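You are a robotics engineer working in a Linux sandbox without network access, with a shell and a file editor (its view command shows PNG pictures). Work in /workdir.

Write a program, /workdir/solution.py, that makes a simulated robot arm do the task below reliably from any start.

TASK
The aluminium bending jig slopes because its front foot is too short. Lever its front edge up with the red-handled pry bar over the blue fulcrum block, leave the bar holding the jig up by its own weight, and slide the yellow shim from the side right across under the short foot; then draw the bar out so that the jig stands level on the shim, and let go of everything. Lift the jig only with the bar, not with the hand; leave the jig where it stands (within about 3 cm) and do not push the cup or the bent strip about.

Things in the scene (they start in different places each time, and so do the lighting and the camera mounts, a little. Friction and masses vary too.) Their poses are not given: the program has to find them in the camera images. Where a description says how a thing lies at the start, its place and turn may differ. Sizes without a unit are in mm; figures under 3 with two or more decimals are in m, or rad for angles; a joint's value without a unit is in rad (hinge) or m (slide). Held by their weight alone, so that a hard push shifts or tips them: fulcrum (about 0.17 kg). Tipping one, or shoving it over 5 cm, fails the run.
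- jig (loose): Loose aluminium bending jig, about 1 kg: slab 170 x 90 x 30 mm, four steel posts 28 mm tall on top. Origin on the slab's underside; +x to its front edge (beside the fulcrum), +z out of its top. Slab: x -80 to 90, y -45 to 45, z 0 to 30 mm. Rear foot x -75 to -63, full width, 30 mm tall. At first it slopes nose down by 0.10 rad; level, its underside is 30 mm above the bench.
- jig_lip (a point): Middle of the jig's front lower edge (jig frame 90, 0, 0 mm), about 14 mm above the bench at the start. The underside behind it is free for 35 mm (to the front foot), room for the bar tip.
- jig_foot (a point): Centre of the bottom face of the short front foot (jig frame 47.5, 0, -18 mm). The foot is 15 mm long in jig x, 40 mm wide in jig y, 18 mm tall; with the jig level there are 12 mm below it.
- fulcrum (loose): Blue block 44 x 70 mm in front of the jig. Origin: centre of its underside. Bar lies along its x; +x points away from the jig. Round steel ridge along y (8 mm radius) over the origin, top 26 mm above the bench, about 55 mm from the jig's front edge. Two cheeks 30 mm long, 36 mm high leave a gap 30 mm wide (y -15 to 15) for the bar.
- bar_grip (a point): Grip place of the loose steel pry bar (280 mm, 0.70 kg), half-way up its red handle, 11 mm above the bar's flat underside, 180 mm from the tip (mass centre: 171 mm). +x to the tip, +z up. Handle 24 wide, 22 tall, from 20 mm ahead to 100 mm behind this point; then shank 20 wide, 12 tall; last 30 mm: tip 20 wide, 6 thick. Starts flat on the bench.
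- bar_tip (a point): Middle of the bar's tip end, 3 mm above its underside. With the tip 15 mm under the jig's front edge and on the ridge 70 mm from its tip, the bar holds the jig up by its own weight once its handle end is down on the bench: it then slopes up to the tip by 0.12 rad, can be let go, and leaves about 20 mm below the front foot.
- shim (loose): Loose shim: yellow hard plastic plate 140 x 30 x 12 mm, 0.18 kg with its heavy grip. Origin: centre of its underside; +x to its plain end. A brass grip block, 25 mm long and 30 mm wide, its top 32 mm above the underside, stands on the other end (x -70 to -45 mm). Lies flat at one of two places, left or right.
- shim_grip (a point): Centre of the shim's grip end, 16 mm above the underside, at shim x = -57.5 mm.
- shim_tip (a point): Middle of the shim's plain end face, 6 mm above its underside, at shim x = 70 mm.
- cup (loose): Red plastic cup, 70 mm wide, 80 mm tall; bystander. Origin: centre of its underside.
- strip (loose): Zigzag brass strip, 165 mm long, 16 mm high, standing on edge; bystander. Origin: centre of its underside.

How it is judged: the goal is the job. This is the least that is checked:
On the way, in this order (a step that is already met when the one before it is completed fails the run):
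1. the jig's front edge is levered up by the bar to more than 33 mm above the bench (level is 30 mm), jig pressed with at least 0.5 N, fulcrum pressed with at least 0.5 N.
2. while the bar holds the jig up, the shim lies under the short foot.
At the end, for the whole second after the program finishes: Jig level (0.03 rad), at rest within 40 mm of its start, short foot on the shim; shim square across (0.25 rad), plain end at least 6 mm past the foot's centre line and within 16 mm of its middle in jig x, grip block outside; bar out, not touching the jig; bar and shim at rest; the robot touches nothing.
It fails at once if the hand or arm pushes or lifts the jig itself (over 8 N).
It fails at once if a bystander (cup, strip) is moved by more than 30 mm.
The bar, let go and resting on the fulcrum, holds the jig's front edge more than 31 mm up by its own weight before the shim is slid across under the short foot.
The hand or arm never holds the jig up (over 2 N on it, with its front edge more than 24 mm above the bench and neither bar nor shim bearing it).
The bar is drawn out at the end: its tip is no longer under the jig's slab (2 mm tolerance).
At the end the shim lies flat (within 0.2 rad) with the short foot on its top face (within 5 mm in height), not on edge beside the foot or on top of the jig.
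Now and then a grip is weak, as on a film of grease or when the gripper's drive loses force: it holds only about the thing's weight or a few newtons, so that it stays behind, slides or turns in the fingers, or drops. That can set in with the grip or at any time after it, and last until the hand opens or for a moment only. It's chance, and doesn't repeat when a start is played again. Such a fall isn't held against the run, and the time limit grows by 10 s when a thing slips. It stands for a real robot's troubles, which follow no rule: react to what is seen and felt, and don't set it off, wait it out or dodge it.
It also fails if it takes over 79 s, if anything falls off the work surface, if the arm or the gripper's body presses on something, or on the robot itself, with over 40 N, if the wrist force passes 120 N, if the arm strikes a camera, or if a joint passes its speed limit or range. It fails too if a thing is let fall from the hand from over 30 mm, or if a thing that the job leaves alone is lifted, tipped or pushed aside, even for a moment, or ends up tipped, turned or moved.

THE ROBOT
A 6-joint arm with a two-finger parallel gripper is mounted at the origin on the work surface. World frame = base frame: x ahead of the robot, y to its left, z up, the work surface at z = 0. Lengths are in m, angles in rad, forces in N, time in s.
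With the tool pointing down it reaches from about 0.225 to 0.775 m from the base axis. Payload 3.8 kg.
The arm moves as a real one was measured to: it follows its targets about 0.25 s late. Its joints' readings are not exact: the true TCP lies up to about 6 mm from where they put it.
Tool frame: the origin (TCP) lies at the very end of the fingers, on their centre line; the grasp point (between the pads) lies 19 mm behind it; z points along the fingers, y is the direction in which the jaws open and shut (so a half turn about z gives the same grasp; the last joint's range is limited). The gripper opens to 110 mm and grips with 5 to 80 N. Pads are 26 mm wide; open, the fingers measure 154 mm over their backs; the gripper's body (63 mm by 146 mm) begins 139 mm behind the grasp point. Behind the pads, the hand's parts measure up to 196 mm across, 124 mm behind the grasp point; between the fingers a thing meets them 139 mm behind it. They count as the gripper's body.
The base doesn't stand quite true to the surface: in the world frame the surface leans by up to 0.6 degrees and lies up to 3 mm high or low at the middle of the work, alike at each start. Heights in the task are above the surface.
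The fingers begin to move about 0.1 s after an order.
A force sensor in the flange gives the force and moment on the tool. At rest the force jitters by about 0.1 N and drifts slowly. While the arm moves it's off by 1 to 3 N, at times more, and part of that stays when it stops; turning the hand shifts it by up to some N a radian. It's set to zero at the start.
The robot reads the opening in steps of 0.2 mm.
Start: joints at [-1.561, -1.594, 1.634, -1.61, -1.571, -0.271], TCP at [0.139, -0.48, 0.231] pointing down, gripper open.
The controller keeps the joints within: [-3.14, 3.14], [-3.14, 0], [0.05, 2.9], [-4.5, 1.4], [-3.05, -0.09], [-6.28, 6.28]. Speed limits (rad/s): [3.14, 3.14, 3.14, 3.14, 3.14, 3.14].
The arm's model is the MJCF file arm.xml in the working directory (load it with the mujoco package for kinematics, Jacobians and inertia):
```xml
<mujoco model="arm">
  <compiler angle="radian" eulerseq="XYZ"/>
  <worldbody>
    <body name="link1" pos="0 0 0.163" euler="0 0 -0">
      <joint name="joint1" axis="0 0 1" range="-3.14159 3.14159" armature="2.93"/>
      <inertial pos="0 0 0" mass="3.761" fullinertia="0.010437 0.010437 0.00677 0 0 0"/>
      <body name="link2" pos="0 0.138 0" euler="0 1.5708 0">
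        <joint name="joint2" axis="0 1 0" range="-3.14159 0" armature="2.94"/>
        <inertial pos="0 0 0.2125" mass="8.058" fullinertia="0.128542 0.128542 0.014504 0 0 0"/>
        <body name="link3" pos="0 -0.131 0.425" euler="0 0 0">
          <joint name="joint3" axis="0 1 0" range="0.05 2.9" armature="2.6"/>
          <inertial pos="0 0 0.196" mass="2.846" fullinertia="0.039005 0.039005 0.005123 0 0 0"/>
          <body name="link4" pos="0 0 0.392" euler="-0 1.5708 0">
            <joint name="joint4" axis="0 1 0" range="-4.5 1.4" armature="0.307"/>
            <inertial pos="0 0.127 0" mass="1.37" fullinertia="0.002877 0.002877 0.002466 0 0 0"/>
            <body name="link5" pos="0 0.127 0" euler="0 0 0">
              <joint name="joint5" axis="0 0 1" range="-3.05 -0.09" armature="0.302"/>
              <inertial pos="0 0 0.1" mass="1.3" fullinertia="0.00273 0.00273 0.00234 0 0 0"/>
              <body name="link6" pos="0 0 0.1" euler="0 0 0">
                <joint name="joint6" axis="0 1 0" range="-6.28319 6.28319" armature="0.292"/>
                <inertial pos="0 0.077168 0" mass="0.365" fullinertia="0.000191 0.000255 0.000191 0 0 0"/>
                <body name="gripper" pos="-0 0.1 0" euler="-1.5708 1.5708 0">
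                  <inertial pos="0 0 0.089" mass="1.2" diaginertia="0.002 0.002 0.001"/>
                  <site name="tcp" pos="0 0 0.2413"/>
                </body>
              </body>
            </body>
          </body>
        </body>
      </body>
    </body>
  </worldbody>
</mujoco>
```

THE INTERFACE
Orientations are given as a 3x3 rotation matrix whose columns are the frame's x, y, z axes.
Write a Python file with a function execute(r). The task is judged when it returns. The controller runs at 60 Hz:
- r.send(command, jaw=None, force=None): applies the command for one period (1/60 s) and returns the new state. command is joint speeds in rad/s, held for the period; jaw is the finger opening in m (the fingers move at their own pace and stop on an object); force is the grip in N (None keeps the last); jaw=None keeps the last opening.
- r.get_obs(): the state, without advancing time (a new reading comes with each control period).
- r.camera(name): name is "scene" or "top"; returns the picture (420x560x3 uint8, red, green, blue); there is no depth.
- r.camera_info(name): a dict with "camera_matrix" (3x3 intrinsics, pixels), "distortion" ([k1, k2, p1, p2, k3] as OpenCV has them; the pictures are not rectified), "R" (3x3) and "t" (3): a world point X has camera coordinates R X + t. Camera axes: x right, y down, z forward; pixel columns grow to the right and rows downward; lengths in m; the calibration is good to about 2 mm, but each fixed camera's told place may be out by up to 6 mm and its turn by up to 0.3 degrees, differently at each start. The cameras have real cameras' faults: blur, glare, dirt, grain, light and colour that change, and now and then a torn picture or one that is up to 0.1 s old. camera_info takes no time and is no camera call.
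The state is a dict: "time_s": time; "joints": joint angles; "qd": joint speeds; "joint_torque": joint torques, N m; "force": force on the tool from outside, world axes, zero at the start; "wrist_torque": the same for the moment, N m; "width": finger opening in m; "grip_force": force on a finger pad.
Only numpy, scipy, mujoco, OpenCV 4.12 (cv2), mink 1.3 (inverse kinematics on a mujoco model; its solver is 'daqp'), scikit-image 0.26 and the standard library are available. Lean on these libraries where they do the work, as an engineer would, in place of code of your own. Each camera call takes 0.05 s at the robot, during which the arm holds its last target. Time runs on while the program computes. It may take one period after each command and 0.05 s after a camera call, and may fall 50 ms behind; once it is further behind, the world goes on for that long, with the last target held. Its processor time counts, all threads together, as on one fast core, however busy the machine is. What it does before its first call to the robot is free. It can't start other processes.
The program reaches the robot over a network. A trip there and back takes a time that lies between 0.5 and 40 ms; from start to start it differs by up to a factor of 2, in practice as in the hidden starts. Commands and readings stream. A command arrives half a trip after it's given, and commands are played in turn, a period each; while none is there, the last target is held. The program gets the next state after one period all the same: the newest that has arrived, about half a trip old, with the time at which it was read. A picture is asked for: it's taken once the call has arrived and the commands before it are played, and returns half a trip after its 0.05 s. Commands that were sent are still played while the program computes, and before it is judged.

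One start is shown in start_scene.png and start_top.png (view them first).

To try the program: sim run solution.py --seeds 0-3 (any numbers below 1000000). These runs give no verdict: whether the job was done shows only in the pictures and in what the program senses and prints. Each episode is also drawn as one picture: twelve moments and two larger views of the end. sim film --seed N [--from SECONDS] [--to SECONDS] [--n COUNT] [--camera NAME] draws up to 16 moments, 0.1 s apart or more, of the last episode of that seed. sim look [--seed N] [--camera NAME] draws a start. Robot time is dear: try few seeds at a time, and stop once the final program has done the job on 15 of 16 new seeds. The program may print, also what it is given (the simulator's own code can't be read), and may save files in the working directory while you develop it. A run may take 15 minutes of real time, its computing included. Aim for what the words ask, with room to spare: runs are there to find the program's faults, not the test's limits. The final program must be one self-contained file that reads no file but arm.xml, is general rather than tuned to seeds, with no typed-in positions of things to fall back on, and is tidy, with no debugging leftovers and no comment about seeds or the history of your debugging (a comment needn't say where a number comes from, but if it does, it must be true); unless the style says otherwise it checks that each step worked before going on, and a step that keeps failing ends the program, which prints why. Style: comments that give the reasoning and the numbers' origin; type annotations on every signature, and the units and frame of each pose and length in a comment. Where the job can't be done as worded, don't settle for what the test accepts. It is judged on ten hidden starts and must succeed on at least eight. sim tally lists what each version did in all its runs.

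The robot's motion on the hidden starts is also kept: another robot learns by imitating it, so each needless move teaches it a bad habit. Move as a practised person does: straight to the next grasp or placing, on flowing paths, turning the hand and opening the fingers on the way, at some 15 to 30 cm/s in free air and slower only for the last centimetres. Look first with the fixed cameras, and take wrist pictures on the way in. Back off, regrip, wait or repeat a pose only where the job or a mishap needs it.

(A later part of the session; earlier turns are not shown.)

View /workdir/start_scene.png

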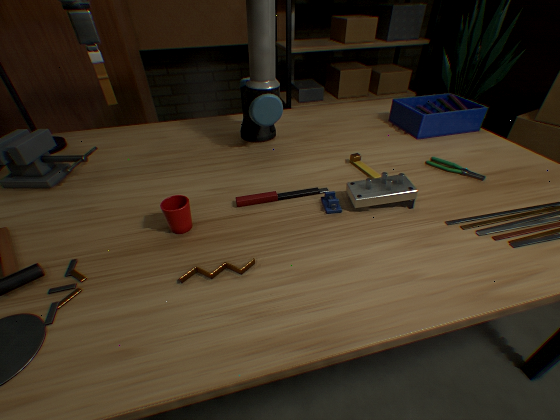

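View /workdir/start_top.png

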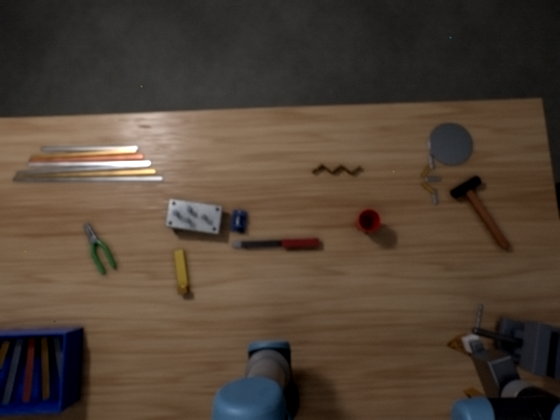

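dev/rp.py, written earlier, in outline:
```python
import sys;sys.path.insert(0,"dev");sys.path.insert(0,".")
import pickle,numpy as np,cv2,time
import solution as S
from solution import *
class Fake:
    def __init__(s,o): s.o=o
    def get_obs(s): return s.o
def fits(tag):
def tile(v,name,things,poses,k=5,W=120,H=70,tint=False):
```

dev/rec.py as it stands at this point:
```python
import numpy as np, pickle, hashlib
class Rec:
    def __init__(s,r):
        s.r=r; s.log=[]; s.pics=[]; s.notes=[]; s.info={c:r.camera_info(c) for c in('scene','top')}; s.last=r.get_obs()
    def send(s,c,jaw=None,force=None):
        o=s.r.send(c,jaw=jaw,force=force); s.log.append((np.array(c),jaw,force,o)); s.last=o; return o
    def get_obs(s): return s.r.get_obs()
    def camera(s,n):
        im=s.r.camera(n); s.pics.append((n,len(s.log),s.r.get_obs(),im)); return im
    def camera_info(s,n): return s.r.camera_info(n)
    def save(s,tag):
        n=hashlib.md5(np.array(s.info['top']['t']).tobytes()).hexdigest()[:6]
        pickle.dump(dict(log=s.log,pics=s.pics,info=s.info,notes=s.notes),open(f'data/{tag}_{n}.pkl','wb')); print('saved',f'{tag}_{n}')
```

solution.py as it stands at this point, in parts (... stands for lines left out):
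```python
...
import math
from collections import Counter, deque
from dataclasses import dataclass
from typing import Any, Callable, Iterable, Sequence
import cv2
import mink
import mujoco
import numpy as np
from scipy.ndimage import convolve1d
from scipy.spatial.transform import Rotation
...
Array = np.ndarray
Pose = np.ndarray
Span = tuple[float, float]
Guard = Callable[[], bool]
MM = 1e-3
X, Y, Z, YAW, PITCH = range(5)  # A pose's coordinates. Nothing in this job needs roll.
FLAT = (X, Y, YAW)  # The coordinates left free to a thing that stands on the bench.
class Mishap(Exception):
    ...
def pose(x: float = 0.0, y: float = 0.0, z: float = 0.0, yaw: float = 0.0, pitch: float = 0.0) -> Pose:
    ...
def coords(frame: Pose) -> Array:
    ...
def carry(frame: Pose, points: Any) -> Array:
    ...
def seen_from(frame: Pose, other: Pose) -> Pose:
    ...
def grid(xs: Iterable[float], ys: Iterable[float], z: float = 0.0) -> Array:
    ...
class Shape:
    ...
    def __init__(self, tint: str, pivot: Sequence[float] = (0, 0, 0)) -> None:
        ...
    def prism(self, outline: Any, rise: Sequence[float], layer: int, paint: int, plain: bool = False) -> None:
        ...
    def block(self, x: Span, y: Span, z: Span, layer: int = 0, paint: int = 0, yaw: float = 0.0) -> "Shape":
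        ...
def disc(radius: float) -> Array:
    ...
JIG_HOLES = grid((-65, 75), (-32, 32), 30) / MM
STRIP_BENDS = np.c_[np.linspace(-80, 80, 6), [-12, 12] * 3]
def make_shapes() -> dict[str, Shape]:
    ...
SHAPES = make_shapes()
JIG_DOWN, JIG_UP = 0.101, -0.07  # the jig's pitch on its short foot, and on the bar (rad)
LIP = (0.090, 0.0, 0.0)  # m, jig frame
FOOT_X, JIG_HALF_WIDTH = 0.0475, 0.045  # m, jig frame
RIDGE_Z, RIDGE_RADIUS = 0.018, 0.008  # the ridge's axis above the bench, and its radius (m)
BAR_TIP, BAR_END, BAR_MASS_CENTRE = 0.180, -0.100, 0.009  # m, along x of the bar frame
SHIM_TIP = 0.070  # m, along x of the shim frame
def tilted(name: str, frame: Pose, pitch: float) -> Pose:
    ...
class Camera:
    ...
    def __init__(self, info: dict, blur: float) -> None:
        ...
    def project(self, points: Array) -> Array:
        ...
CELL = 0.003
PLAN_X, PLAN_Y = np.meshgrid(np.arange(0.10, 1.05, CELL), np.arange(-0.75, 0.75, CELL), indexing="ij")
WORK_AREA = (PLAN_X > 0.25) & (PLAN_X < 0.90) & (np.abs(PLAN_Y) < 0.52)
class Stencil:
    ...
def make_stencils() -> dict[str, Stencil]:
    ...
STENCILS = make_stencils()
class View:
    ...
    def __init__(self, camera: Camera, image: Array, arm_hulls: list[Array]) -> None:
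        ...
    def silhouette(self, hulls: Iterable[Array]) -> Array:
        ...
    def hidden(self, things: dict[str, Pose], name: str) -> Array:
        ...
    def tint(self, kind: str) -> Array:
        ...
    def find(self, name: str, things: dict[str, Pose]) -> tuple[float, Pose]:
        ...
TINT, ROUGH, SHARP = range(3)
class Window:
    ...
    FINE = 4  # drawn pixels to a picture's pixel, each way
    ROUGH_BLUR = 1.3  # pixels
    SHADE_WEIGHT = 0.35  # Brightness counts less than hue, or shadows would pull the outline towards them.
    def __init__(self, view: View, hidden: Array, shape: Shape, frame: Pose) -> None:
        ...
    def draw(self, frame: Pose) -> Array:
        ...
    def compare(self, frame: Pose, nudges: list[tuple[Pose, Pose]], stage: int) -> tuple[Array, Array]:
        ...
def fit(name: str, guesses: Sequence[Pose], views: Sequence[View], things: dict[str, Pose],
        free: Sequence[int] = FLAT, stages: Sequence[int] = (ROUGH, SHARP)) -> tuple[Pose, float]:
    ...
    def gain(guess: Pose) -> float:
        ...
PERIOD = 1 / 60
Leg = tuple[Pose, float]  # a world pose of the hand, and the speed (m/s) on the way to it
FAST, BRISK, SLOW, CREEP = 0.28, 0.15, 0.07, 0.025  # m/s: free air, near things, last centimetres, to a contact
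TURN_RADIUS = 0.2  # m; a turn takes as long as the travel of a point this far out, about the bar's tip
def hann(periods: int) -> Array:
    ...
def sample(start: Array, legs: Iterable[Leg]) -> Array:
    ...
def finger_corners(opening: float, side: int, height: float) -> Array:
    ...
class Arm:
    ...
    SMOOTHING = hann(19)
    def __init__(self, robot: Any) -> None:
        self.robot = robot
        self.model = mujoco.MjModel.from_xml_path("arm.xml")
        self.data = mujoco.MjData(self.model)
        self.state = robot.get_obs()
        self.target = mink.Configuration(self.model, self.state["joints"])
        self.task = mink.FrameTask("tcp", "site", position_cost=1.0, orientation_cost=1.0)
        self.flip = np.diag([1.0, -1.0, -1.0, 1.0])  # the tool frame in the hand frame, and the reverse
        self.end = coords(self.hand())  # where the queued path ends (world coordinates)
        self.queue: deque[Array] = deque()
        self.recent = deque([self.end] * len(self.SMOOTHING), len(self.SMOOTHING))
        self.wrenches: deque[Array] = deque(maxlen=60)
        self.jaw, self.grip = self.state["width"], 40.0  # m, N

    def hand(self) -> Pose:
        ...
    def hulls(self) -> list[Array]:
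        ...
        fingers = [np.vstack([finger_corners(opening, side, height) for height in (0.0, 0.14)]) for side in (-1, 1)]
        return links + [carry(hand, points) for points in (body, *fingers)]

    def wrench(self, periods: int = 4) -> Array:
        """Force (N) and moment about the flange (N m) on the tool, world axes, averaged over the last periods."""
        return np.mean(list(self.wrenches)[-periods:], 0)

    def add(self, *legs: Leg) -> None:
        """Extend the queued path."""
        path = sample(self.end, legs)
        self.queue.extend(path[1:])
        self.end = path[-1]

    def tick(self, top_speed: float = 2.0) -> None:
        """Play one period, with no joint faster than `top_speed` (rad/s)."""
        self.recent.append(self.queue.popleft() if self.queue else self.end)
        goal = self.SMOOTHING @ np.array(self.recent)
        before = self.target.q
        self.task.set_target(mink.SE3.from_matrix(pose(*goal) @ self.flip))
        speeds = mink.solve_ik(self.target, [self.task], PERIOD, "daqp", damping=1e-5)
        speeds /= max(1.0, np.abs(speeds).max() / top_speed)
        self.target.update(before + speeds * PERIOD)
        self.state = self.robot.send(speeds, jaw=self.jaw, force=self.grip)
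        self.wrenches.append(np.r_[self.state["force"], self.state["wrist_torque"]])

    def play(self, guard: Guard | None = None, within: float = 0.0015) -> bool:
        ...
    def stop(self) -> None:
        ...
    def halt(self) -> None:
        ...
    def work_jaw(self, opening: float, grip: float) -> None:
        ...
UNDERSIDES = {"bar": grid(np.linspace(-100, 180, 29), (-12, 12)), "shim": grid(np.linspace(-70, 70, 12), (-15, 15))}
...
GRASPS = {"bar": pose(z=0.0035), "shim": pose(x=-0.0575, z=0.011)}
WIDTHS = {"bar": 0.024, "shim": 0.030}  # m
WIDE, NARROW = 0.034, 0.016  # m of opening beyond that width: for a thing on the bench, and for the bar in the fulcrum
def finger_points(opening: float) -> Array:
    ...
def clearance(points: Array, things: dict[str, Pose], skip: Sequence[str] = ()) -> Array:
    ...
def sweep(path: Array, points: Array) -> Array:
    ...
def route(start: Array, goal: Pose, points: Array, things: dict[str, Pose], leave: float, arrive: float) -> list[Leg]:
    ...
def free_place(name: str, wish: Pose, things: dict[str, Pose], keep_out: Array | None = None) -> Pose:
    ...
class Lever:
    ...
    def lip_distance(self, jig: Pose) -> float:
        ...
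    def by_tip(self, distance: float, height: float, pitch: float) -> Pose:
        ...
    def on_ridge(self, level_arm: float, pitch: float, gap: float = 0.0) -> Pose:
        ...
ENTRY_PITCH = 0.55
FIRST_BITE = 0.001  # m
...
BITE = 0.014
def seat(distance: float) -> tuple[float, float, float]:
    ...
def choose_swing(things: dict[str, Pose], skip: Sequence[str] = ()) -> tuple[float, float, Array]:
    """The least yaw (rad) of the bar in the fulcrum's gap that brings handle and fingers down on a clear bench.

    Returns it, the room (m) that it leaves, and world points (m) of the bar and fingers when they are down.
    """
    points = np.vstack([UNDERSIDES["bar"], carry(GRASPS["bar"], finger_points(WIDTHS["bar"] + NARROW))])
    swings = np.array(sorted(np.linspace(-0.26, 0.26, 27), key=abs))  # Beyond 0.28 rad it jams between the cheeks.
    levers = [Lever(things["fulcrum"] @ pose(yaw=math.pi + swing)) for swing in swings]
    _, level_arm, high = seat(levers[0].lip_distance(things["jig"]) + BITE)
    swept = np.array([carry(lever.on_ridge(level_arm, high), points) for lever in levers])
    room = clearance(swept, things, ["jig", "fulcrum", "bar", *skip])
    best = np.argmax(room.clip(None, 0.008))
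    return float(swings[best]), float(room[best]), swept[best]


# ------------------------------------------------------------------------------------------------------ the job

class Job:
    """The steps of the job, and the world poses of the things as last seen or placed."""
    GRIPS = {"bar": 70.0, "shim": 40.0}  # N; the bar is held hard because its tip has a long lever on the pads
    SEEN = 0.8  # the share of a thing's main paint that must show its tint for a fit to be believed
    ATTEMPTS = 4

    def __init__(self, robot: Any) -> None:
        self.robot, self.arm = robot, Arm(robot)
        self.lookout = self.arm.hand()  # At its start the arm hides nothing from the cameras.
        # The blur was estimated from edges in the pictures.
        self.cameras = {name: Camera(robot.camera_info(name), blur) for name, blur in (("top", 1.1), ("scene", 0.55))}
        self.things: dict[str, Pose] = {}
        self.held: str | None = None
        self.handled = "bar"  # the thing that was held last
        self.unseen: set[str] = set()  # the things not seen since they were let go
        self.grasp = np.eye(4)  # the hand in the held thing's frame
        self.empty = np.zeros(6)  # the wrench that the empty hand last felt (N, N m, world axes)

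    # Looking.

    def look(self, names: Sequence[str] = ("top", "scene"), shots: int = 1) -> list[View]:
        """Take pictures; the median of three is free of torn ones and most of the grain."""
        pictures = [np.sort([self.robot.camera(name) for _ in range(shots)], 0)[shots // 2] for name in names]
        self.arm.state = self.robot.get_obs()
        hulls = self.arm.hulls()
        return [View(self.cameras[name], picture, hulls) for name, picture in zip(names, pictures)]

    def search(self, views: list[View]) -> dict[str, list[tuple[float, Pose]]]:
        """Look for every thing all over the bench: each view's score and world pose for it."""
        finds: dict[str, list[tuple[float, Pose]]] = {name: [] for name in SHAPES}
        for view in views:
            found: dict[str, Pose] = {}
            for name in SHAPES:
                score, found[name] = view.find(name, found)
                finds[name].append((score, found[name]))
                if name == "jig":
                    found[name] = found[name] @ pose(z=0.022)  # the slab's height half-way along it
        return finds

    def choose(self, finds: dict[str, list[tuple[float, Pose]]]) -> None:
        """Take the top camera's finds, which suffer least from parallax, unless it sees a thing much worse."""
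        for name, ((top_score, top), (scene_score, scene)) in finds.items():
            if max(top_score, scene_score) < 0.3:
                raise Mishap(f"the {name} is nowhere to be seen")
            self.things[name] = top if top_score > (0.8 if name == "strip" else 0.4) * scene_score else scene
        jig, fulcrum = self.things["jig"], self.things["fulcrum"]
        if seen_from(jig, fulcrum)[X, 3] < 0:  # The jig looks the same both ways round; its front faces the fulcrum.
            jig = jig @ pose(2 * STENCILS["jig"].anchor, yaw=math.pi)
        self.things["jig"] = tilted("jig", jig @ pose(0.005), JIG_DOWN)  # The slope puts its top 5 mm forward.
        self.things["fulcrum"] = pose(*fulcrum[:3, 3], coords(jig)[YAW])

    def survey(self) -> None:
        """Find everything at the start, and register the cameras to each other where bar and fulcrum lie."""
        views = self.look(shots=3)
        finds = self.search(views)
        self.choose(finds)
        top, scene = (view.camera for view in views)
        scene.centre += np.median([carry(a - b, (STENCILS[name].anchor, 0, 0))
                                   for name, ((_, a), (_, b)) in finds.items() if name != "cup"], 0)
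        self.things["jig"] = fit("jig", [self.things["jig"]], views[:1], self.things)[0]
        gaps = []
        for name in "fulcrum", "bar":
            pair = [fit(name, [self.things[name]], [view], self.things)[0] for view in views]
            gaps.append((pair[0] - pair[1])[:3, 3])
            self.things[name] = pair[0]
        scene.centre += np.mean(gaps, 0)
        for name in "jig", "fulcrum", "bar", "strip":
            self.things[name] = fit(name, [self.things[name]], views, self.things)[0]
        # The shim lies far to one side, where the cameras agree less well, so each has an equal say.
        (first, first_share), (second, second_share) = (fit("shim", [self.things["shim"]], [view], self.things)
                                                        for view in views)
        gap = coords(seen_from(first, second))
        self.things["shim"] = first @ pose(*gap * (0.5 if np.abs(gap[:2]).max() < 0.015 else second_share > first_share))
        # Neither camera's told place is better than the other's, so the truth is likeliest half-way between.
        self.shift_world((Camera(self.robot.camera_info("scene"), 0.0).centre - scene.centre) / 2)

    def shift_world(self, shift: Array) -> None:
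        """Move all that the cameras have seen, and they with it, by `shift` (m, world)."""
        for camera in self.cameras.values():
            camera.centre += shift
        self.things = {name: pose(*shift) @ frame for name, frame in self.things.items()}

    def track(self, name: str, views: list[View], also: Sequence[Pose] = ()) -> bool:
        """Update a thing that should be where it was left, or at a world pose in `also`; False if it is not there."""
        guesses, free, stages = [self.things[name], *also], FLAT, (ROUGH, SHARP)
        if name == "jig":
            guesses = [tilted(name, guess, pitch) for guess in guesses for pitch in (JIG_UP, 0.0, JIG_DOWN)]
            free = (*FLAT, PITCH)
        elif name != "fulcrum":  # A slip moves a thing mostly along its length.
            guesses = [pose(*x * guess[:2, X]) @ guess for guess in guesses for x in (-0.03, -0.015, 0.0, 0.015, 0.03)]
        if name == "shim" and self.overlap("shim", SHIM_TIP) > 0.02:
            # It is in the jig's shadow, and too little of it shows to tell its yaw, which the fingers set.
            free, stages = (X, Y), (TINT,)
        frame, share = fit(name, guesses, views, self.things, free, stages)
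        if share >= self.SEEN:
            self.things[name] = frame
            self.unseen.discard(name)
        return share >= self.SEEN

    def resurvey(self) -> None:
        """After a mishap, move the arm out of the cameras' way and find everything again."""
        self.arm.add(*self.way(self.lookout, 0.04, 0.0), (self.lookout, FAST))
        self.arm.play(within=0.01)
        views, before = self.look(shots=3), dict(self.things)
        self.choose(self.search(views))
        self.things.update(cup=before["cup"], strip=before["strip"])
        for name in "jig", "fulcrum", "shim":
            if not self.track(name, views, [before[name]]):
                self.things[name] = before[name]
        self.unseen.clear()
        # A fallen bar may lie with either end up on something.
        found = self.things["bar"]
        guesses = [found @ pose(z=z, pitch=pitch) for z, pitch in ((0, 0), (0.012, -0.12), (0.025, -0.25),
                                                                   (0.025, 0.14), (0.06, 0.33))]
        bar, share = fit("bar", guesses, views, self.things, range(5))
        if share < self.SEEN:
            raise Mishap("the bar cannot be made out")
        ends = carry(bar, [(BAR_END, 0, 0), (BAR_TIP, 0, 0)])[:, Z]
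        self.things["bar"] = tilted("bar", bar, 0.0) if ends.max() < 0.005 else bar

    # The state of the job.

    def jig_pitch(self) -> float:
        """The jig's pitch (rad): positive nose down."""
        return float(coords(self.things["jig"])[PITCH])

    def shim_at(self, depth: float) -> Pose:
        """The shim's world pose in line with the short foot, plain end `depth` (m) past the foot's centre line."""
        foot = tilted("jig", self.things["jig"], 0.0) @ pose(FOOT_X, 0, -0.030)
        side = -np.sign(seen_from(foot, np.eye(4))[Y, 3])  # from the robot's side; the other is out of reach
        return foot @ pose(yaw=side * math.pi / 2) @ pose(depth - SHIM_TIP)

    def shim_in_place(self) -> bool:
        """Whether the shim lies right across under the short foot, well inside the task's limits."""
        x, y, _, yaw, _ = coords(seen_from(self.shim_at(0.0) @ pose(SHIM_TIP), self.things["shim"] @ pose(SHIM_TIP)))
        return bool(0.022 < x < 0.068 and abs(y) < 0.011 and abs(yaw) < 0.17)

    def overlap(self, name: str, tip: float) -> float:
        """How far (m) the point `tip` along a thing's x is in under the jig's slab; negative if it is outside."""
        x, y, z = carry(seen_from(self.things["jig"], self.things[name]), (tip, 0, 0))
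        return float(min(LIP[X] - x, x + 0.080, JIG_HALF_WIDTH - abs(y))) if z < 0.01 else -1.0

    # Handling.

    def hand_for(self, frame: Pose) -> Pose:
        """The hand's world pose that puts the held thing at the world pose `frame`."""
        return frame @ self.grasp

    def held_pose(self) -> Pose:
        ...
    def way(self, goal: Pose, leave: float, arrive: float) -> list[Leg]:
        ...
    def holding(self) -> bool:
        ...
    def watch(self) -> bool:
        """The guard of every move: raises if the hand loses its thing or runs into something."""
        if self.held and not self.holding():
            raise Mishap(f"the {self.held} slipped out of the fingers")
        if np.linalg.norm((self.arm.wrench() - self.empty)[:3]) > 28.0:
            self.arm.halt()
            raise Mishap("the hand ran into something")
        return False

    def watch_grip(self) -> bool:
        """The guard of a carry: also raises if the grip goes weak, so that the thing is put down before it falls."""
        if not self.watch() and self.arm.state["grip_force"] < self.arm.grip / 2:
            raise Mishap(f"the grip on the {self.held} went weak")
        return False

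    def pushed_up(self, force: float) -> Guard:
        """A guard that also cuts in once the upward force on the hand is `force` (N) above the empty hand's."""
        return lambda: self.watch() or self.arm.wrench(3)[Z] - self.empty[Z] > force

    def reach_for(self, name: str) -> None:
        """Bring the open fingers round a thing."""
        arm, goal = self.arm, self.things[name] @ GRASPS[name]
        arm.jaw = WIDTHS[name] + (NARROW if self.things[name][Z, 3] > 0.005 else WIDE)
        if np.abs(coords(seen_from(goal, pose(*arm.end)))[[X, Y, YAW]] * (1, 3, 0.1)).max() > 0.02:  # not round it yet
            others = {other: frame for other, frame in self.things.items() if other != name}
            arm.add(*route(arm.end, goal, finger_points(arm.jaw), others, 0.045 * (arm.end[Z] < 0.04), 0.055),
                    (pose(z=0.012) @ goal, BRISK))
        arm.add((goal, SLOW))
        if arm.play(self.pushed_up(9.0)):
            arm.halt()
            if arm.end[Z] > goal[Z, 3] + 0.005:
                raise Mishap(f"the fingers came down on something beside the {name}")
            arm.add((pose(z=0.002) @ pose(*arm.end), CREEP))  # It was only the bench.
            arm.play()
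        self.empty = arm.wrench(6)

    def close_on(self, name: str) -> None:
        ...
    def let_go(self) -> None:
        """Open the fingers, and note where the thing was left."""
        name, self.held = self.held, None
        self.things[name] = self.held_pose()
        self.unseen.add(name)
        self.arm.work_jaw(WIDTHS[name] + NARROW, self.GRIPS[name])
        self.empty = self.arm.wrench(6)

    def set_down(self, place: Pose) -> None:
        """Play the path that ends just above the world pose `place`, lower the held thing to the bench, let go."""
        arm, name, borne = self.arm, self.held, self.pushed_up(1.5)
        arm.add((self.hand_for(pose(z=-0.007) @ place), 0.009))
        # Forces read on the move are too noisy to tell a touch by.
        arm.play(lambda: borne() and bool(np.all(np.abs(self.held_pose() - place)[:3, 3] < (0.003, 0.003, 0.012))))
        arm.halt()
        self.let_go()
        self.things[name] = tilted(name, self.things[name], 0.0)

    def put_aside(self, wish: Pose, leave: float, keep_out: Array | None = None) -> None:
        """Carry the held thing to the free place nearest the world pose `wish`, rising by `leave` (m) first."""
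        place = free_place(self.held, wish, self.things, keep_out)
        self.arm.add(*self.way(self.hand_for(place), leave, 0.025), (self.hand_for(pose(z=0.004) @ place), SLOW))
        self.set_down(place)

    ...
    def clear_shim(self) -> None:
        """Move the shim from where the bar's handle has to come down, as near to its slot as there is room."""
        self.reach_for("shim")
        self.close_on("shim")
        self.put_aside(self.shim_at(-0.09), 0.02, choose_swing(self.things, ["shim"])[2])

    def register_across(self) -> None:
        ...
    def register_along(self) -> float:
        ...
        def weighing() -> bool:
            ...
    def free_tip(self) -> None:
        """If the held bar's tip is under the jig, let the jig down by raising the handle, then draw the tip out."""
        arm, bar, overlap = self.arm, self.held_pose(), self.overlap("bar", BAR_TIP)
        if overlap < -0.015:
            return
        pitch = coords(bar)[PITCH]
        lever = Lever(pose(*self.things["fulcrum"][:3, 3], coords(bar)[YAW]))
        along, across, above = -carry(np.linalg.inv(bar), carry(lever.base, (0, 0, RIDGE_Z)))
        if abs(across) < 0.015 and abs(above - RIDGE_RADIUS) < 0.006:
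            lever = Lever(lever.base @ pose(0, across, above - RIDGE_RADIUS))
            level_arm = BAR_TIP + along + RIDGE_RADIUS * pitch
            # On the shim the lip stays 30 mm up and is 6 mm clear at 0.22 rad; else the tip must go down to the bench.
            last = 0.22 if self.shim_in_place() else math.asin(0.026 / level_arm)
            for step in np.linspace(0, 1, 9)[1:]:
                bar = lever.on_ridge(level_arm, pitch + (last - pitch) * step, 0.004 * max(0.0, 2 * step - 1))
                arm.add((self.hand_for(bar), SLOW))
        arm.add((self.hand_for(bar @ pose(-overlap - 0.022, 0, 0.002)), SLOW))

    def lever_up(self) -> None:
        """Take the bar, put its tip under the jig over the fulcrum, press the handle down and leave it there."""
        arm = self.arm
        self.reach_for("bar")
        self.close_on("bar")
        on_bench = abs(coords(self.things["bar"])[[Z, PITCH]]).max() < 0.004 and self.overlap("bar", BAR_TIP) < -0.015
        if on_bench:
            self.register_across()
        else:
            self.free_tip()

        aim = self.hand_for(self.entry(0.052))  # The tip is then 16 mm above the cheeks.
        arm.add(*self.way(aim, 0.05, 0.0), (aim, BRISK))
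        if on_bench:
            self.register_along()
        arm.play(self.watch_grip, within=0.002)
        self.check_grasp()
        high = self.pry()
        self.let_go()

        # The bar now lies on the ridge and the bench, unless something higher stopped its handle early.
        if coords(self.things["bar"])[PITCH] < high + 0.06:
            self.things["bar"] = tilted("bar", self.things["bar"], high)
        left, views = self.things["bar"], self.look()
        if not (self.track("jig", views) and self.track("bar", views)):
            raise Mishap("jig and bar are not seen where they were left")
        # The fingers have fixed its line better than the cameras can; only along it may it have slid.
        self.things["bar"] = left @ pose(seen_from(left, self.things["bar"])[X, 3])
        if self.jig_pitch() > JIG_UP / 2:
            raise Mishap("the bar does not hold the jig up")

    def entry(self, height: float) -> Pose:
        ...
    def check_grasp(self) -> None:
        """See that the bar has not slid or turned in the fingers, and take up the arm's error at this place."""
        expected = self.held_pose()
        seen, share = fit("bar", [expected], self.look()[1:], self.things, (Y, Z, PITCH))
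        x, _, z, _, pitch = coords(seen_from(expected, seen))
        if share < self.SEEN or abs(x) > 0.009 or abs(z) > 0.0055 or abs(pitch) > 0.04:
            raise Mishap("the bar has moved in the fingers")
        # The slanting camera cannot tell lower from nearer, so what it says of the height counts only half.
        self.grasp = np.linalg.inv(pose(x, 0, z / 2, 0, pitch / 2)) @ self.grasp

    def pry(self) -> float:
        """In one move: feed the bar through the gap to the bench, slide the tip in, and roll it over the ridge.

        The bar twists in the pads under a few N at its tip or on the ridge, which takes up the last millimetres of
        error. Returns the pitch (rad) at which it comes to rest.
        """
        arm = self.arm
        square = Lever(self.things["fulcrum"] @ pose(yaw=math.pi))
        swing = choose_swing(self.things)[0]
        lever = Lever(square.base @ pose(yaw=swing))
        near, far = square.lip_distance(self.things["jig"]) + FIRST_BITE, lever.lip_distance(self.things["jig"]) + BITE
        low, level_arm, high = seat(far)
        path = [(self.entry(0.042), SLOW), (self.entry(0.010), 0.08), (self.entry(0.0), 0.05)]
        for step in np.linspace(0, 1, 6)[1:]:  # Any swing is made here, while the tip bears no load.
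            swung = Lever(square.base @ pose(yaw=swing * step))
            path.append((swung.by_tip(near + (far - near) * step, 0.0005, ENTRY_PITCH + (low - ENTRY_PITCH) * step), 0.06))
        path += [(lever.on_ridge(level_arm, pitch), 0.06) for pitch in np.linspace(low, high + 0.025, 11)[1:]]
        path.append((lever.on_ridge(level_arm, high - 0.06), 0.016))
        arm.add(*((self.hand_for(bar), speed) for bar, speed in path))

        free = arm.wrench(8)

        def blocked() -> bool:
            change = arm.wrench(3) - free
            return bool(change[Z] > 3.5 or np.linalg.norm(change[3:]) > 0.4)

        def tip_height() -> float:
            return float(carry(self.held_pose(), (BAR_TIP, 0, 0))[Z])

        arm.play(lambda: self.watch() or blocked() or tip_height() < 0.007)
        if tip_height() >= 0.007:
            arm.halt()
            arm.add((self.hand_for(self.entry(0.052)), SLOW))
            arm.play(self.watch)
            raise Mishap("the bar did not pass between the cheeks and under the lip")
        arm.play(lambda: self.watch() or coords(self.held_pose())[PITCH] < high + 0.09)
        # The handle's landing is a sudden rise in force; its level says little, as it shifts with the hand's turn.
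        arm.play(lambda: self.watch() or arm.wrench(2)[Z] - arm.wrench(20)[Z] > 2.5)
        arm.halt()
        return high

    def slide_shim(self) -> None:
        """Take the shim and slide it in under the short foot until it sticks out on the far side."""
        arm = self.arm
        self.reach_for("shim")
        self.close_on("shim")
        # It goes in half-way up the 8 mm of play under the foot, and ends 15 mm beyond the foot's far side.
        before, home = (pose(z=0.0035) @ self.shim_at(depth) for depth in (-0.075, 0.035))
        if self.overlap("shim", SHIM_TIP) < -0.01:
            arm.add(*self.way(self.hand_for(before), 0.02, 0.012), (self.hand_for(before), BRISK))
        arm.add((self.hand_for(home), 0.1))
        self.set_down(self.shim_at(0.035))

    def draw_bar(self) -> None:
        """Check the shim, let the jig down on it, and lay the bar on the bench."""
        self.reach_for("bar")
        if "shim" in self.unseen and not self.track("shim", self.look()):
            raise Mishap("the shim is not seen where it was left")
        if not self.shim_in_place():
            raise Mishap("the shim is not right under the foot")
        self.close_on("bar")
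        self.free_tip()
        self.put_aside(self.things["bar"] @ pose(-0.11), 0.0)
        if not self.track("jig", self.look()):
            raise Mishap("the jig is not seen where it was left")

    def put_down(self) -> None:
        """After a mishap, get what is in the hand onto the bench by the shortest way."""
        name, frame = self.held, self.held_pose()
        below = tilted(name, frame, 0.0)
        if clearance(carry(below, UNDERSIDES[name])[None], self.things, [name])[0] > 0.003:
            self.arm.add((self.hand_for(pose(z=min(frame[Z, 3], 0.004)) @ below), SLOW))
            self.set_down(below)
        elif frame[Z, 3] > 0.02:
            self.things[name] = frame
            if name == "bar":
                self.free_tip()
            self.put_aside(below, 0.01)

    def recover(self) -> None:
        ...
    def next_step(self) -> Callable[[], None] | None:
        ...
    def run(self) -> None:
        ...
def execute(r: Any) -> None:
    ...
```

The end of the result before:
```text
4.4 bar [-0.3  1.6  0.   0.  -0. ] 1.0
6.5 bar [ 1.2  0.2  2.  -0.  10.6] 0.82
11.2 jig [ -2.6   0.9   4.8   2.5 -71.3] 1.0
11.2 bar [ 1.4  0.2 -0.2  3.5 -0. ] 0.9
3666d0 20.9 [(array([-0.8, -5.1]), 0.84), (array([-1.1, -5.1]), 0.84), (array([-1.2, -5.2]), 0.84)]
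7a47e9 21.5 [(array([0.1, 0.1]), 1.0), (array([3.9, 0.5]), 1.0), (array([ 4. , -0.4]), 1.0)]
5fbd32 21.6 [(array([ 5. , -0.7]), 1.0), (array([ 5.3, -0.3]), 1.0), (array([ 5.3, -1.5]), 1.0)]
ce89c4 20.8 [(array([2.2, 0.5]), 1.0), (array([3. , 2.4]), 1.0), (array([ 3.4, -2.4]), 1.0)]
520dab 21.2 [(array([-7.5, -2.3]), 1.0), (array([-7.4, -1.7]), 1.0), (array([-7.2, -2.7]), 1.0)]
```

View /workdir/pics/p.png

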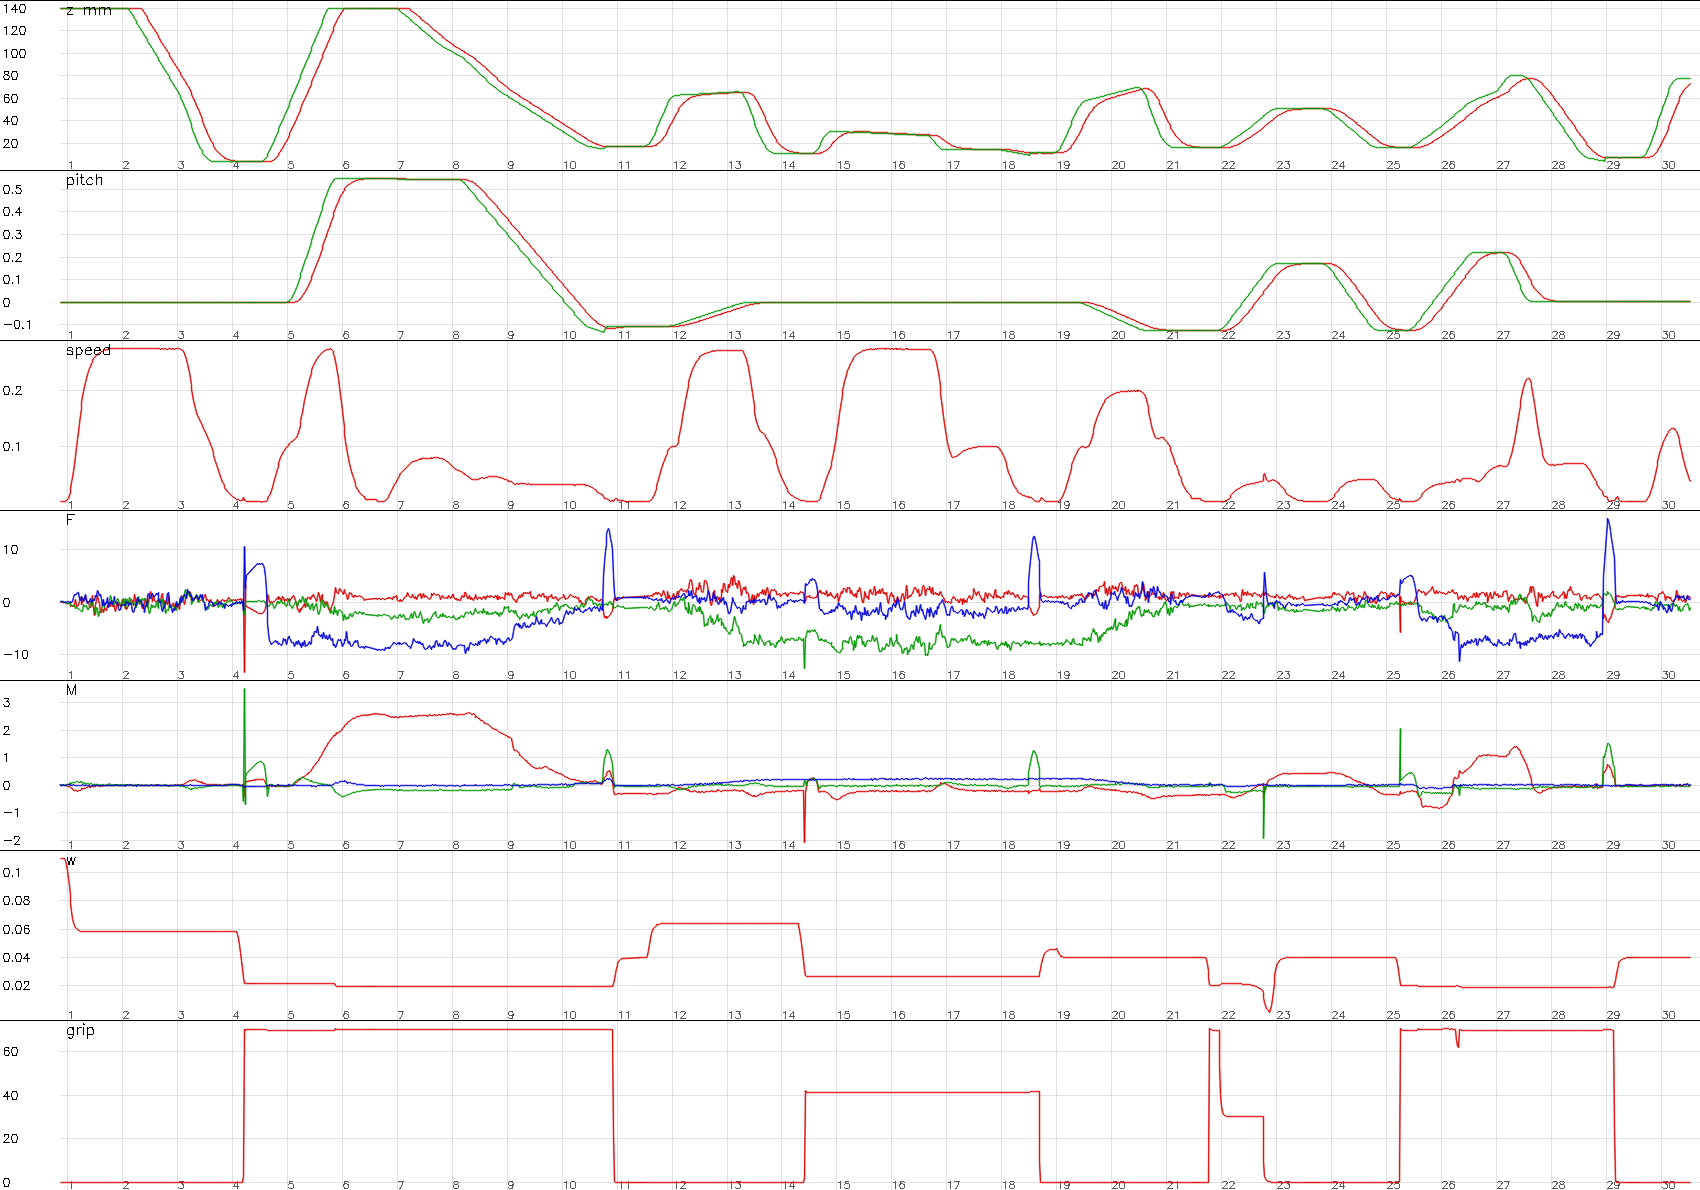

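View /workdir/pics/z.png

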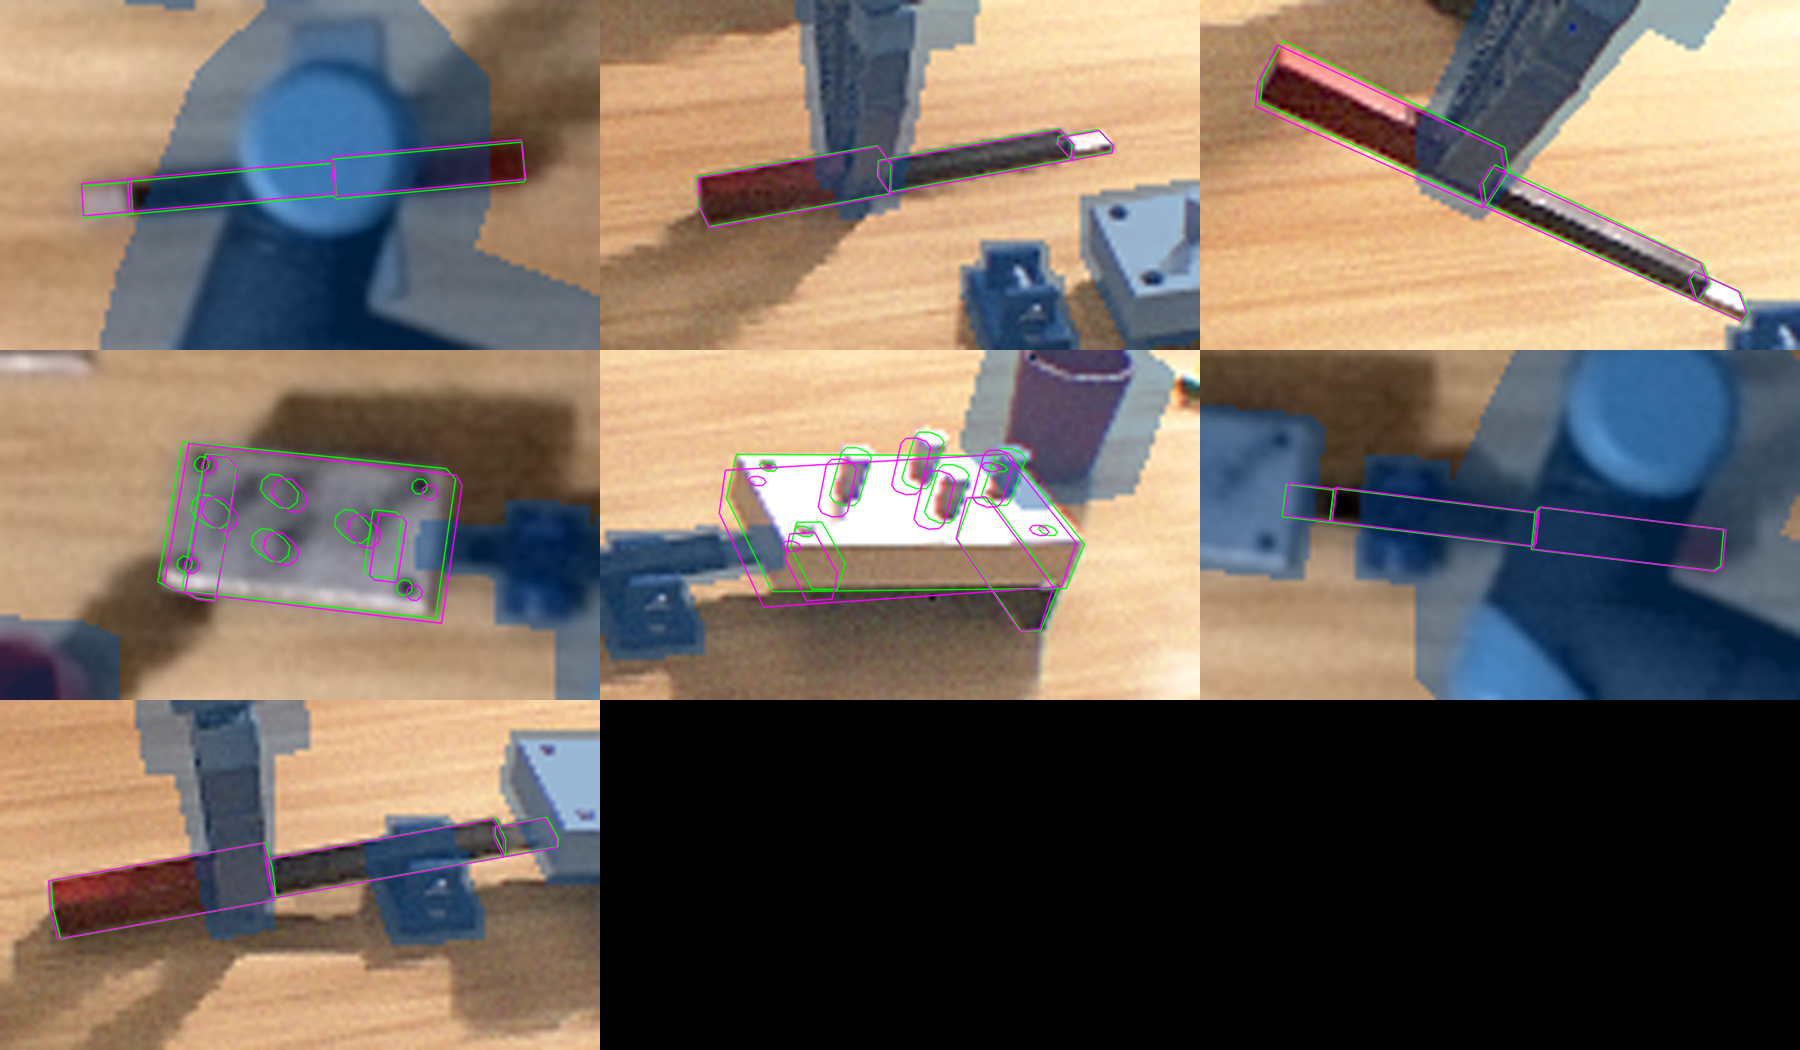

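```bash
cd /workdir; export OMP_NUM_THREADS=1 OPENBLAS_NUM_THREADS=1; cat > dev/a7.py <<'E'
from rp import *
for tag in sys.argv[1:]:
  d=pickle.load(open(f'data/r_{tag}.pkl','rb')); arm=Arm(Fake(d['log'][0][3])); cen=None; row=[]
  for t,name,g,views,things,free,out in fits(tag):
    if name!='bar': continue
    if len(views)==2: cen=[v.camera.centre.copy() for v in views]
    if free==[1,2,4]:
        cam=Camera(d['info']['top'],1.1); cam.centre=cen[0]+views[0].camera.centre-cen[1]
        p=[p for p in d['pics'] if p[0]=='top' and abs(p[2]['time_s']-t)<.15][-1]; arm.state=p[2]; top=View(cam,p[3],arm.hulls())
        E=g[0]; a=fit('bar',[E],views,things,(X,Y))[0]; b,sh=fit('bar',[E],[top],things,(X,Y)); c=fit('bar',[E],[top]+views,things,(X,Y,Z,PITCH))[0]
        w=Window(top,top.hidden(things,'bar'),SHAPES['bar'],E); w.compare(E,[],SHARP)
        row+=['scene %.1f top %.1f (%d) joint %s'%(seen_from(E,a)[1,3]*1e3,seen_from(E,b)[1,3]*1e3,w.core.sum(),coords(seen_from(E,c))*1e3)]
    elif row and len(row)==1:
        G=tilted('bar',g[2],-.127); o=fit('bar',[G],views[-1:],things)[0]; F=things['fulcrum']@pose(yaw=np.pi)
        row+=['truth %.1f'%(carry(seen_from(F,o),(.106,0,0))[1]*1e3)]
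  print(tag,*row)
E
python dev/a7.py cd37e1 bf264b d77c31 9c64a5 45a200 69f322 3666d0 7a47e9 5fbd32 ce89c4 520dab
```

```text
cd37e1 scene -3.0 top 0.8 (212) joint [ 1.3  0.2 -2.  -0.   3.1] truth -1.5
bf264b scene 0.3 top 3.2 (265) joint [ 4.1  3.2 -0.6 -0.   8.8] truth 1.6
d77c31 scene -2.5 top 3.1 (202) joint [ 1.   2.3 -2.4 -0.   6.3] truth -1.2
9c64a5 scene -2.3 top 2.9 (275) joint [ 4.2  2.2 -1.1 -0.   9.9] truth 3.2
45a200 scene 0.8 top -0.4 (270) joint [ 1.8 -0.1  1.8 -0.  13. ] truth 3.0
69f322 scene -10.0 top 5.3 (200) joint [-0.5  2.7 -8.8 -0.  18.9] truth 0.8
3666d0 scene -4.5 top 5.4 (280) joint [ 3.4  4.1 -3.7 -0.   4.8] truth 1.5
7a47e9 scene 1.8 top 3.5 (253) joint [ 3.5  3.3  0.5 -0.  10.2] truth 1.0
5fbd32 scene -0.9 top 3.8 (266) joint [ 1.7  3.5 -0.6 -0.   9.3] truth 0.3
ce89c4 scene -1.0 top 3.6 (256) joint [ 4.4  3.6  0.2 -0.  11. ] truth 2.6
520dab scene -2.3 top -0.7 (138) joint [ 2.2 -0.9 -0.4 -0.   3.4] truth 1.9
```

```bash
cd /workdir; export OMP_NUM_THREADS=1 OPENBLAS_NUM_THREADS=1; python - <<'E'
s=open('solution.py').read()
def rep(a,b):
    global s
    assert s.count(a)==1,(s.count(a),a)
    s=s.replace(a,b)
def cut(a,b,new=''):
    global s
    i=s.index(a); j=s.index(b,i); s=s[:i]+new+s[j:]
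rep("self.look()[1:]",'self.look(["scene"])')
cut("    SEEN = 0.8 ","\n    ATTEMPTS","    SEEN = 0.55  # the share of a thing's main paint that must show its tint; glare can whiten a whole face")
cut("    def overlap(self","\n    # Handling.",'''    def overlap(self, name: str) -> float:
        """How far (m) the bar or the shim reaches in under the jig's slab; negative if it stays outside."""
        x, y, z = carry(seen_from(self.things["jig"], self.things[name]), UNDERSIDES[name]).T
        inside = np.min([LIP[X] - x, x + 0.080, JIG_HALF_WIDTH - np.abs(y)], 0)
        return float(inside[z < 0.01].max(initial=-1.0))
''')
s=s.replace('self.overlap("bar", BAR_TIP)','self.overlap("bar")').replace('self.overlap("shim", SHIM_TIP)','self.overlap("shim")')
rep('''        self.wrenches: deque[Array] = deque(maxlen=60)
''','''        self.wrenches: deque[Array] = deque(maxlen=20)
        self.squeezes: deque[float] = deque(maxlen=4)  # the latest forces on a pad (N)
''')
rep('''self.state["wrist_torque"]])
''','''self.state["wrist_torque"]])
        self.squeezes.append(self.state["grip_force"])
''')
rep('''    def add(self''','''    def landed(self, force: float) -> bool:
        """Whether the upward force has just jumped by `force` (N). Its level says little: it shifts as the hand turns."""
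        return bool(self.wrench(2)[Z] - self.wrench(20)[Z] > force)

    def add(self''')
rep('self.arm.state["grip_force"] < self.arm.grip / 2','max(self.arm.squeezes) < 0.7 * self.arm.grip')
cut("    def pushed_up(self","    def reach_for")
rep("if arm.play(self.pushed_up(9.0)):","if arm.play(lambda: self.watch() or (arm.landed(6.0) and math.dist(arm.hand()[:3, 3], goal[:3, 3]) < 0.04)):")
cut("    def set_down(self","        arm.halt()",'''    def set_down(self, place: Pose, guard: Guard) -> None:
        """Play the path that ends just above the world pose `place`, lower the held thing to the bench, let go."""
        arm, name = self.arm, self.held
        arm.add((self.hand_for(pose(z=-0.007) @ place), 0.009))

        def landed() -> bool:
            there = np.all(np.abs(self.held_pose() - place)[:3, 3] < (0.003, 0.003, 0.012))
            return bool(there) and arm.landed(3.0)  # On the way there the force is too noisy to go by.

        arm.play(lambda: guard() or landed())
''')
rep("def put_aside(self, wish: Pose, leave: float, keep_out","def put_aside(self, wish: Pose, leave: float, guard: Guard, keep_out")
rep("        self.set_down(place)\n","        self.set_down(place, guard)\n")
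rep("self.put_aside(self.shim_at(-0.09), 0.02, ","self.put_aside(self.shim_at(-0.09), 0.02, self.watch_grip, ")
rep("@ pose(-0.11), 0.0)","@ pose(-0.11), 0.0, self.watch_grip)")
rep("self.set_down(self.shim_at(0.035))","self.set_down(self.shim_at(0.035), self.watch_grip)")
rep("self.set_down(below)","self.set_down(below, self.watch)")
rep("self.put_aside(below, 0.01)","self.put_aside(below, 0.01, self.watch)")
rep("        elif frame[Z, 3] > 0.02:\n","        elif frame[Z, 3] > 0.035:  # Lower than that, the bar simply sinks back onto what it lay on.\n")
rep('''        # The handle's landing is a sudden rise in force; its level says little, as it shifts with the hand's turn.
        arm.play(lambda: self.watch() or arm.wrench(2)[Z] - arm.wrench(20)[Z] > 2.5)
''','''        arm.play(lambda: self.watch() or arm.landed(3.0))
''')
open('solution.py','w').write(s)
E
cat > dev/inj.py <<'E'
import sys;sys.path.insert(0,'dev');sys.path.insert(0,'.')
import numpy as np, traceback, json, hashlib
import solution as S, run
from rec import Rec
class Inj(Rec):
    plan=[]; active=None; closes=0; prev=None; t0=0
    def send(s,c,jaw=None,force=None):
        t=s.last['time_s']
        if jaw==0 and s.prev!=0: s.closes+=1; s.t0=t
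        if jaw!=0: s.active=None
        s.prev=jaw
        for p in list(s.plan):
            if p[0]==s.closes and jaw==0 and t-s.t0>=p[1]: s.plan.remove(p); s.active=(p[2],t+p[3]); print('   >>> inject',p,'at %.1f'%t)
        mode=s.active[0] if s.active and t<s.active[1] else None; f=force; w=s.last['width']
        if mode=='drop': jaw=.036
        elif mode: force=5.
        o=dict(super().send(c,jaw,force))
        if s.active and s.active[0] in('drop','grease'): o['grip_force']=f
        return o
def execute(r):
    r=Inj(r); run.instrument(r); r.plan=json.load(open('dev/plan.json'))
    try: S.execute(r)
    except Exception: print(traceback.format_exc())
    finally: r.save('r')
E
cat > dev/go.sh <<'E'
echo "$2" > dev/plan.json; sim run dev/inj.py --seeds $1 | grep -v "printed\|close_on\|register_along\|check_grasp\|^1 run"
E
sh dev/go.sh 10 '[[1,1.5,"drop",0.3],[3,1.6,"drop",0.3]]'; sh dev/go.sh 11 '[[1,2.6,"drop",0.3]]'
```

```text
seed 10: ran (39.89 s, 1.52 s of it while the program computed)
  peaks (forces smoothed over 0.04 s; joint_speed as a share of its limit): {'wrist_N': 36.73, 'joint_speed': 0.55}
        fit bar 2 d [ 0.6  3.5  0.  -0.  -0. ] pitch -0.000 share 0.95 cpu 0.06
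       >>> inject [1, 1.5, 'drop', 0.3] at 5.3
    At 5.8 s, in lever_up: the bar slipped out of the fingers.
      5.8-  6.2 let_go [ 591.6 -218.1  135.9 1364.9  439.7]
        fit jig 2 d [  2.8  -0.2  -7.   -1.6 100. ] pitch 0.100 share 1.00 cpu 0.14
        fit bar 2 d [ -27.6 -125.4   -0.   186.5   -0. ] pitch -0.000 share 0.25 cpu 0.20
        fit jig 2 d [  4.    0.2 -12.1   3.  169.5] pitch 0.100 share 1.00 cpu 0.08
        fit fulcrum 2 d [-0.1 -0.2  0.  -0.4 -0. ] pitch -0.000 share 1.00 cpu 0.05
        fit shim 2 d [29.6 -0.4  0.  -6.7 -0. ] pitch -0.000 share 1.00 cpu 0.06
        fit bar 2 d [-10.8   1.7 -24.3 -57.1 243.4] pitch -0.006 share 1.00 cpu 0.10
      6.5- 10.2 resurvey 
        fit bar 1 d [ 1.4  0.1 -1.3 -0.   3.6] pitch 0.548 share 0.93 cpu 0.09
     15.3- 20.0 pry high -0.127 end [ 627.  -162.4   11.8 1413.4 -136.4] w 0.0214
     20.0- 20.3 let_go [ 627.  -162.4   11.8 1413.4 -136.4]
        fit jig 2 d [ -2.    0.4   5.9   8.6 -87.3] pitch -0.087 share 1.00 cpu 0.17
        fit bar 2 d [-1.1  1.8  0.1  1.7 -0. ] pitch -0.127 share 0.98 cpu 0.09
       >>> inject [3, 1.6, 'drop', 0.3] at 25.7
    At 26.3 s, in slide_shim: the hand ran into something.
    While putting it down, the hand ran into something.
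     26.3- 26.7 let_go [ 538.3   53.1    6.5 -104.    -4.6]
        fit jig 2 d [ -3.   -0.    5.7   2.2 -84.8] pitch -0.085 share 1.00 cpu 0.13
        fit shim 2 d [  77.4 -302.2   -0.    -7.1   -0. ] pitch -0.000 share 1.00 cpu 0.10
     30.0- 30.4 let_go [ 622.    43.1    0.4 -101.9   -0.4]
        fit shim 2 d [10. -2.  0. -0. -0.] pitch -0.000 share 1.00 cpu 0.07
     37.1- 37.4 let_go [ 629.5 -290.9    0.6 1413.4   -0.4]
        fit jig 2 d [ -0.1   0.2   0.8   1.2 -12.3] pitch -0.012 share 1.00 cpu 0.17
    Done: the jig stands on the shim, pitched by -0.012 rad.
    saved r_5c0038
seed 10 drawn, picture: /workdir/pics/film_68_10.png
seed 11: ran (34.9 s, 2.87 s of it while the program computed)
  peaks (forces smoothed over 0.04 s; joint_speed as a share of its limit): {'wrist_N': 10.77, 'joint_speed': 0.37}
        fit bar 2 d [-0.2  4.7  0.  -0.  -0. ] pitch -0.000 share 0.97 cpu 0.06
        fit bar 1 d [ 0.7  0.4  1.2 -0.  10.7] pitch 0.555 share 0.94 cpu 0.06
       >>> inject [1, 2.6, 'drop', 0.3] at 6.7
    At 7.2 s, in lever_up: the bar slipped out of the fingers.
      7.2-  7.6 let_go [ 524.4  -66.6  136.9 1374.8  550.7]
        fit jig 2 d [ 4.2  2.2 -5.1 19.1 73.5] pitch 0.074 share 1.00 cpu 0.26
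        fit bar 2 d [ 69.6  70.8  -0.  252.2  -0. ] pitch -0.000 share 1.00 cpu 0.18
        fit bar 2 d [ 0.2  6.9  0.   0.  -0. ] pitch -0.000 share 1.00 cpu 0.06
        fit bar 1 d [  2.7   0.4   1.5   0.1 -21.1] pitch 0.523 share 0.97 cpu 0.07
    At 14.6 s, in lever_up: the bar did not pass between the cheeks and under the lip.
     16.7- 17.0 let_go [ 530.5 -129.4   -2.8 1375.1    0.1]
        fit jig 2 d [  1.1  -2.3  -6.6 -10.6  93.6] pitch 0.094 share 0.99 cpu 0.21
        fit bar 2 d [-28.6 -24.7  -0.  -71.8  -0. ] pitch -0.000 share 1.00 cpu 0.18
        fit bar 2 d [-0.  -5.8  0.  -0.  -0. ] pitch -0.000 share 1.00 cpu 0.08
        fit bar 1 d [ 1.1  0.3  0.6 -0.   6.7] pitch 0.550 share 0.95 cpu 0.07
    At 22.7 s, in lever_up: the bar did not pass between the cheeks and under the lip.
     24.6- 24.9 let_go [ 525.3 -126.7    0.2 1375.1    0.2]
        fit jig 2 d [ 2.1 -0.7 -7.  -4.1 99.4] pitch 0.099 share 0.98 cpu 0.24
        fit bar 2 d [31.9  5.6 -0.  21.4 -0. ] pitch -0.000 share 1.00 cpu 0.16
        fit bar 2 d [-0.2 -0.4  0.   0.  -0. ] pitch -0.000 share 1.00 cpu 0.08
        fit bar 1 d [ 1.   0.3  0.2 -0.   7. ] pitch 0.551 share 0.95 cpu 0.09
    At 30.5 s, in lever_up: the bar did not pass between the cheeks and under the lip.
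     32.4- 32.8 let_go [ 524.9 -126.5    0.1 1375.1    0.3]
        fit jig 2 d [ 2.9  1.4 -6.3 -0.8 89.3] pitch 0.089 share 0.98 cpu 0.34
        fit bar 2 d [30.7  0.3  0.  -2.3 -0. ] pitch -0.000 share 1.00 cpu 0.17
    Gave up: lever_up failed 4 times.
    saved r_708482
seed 11 drawn, picture: /workdir/pics/film_69_11.png
```

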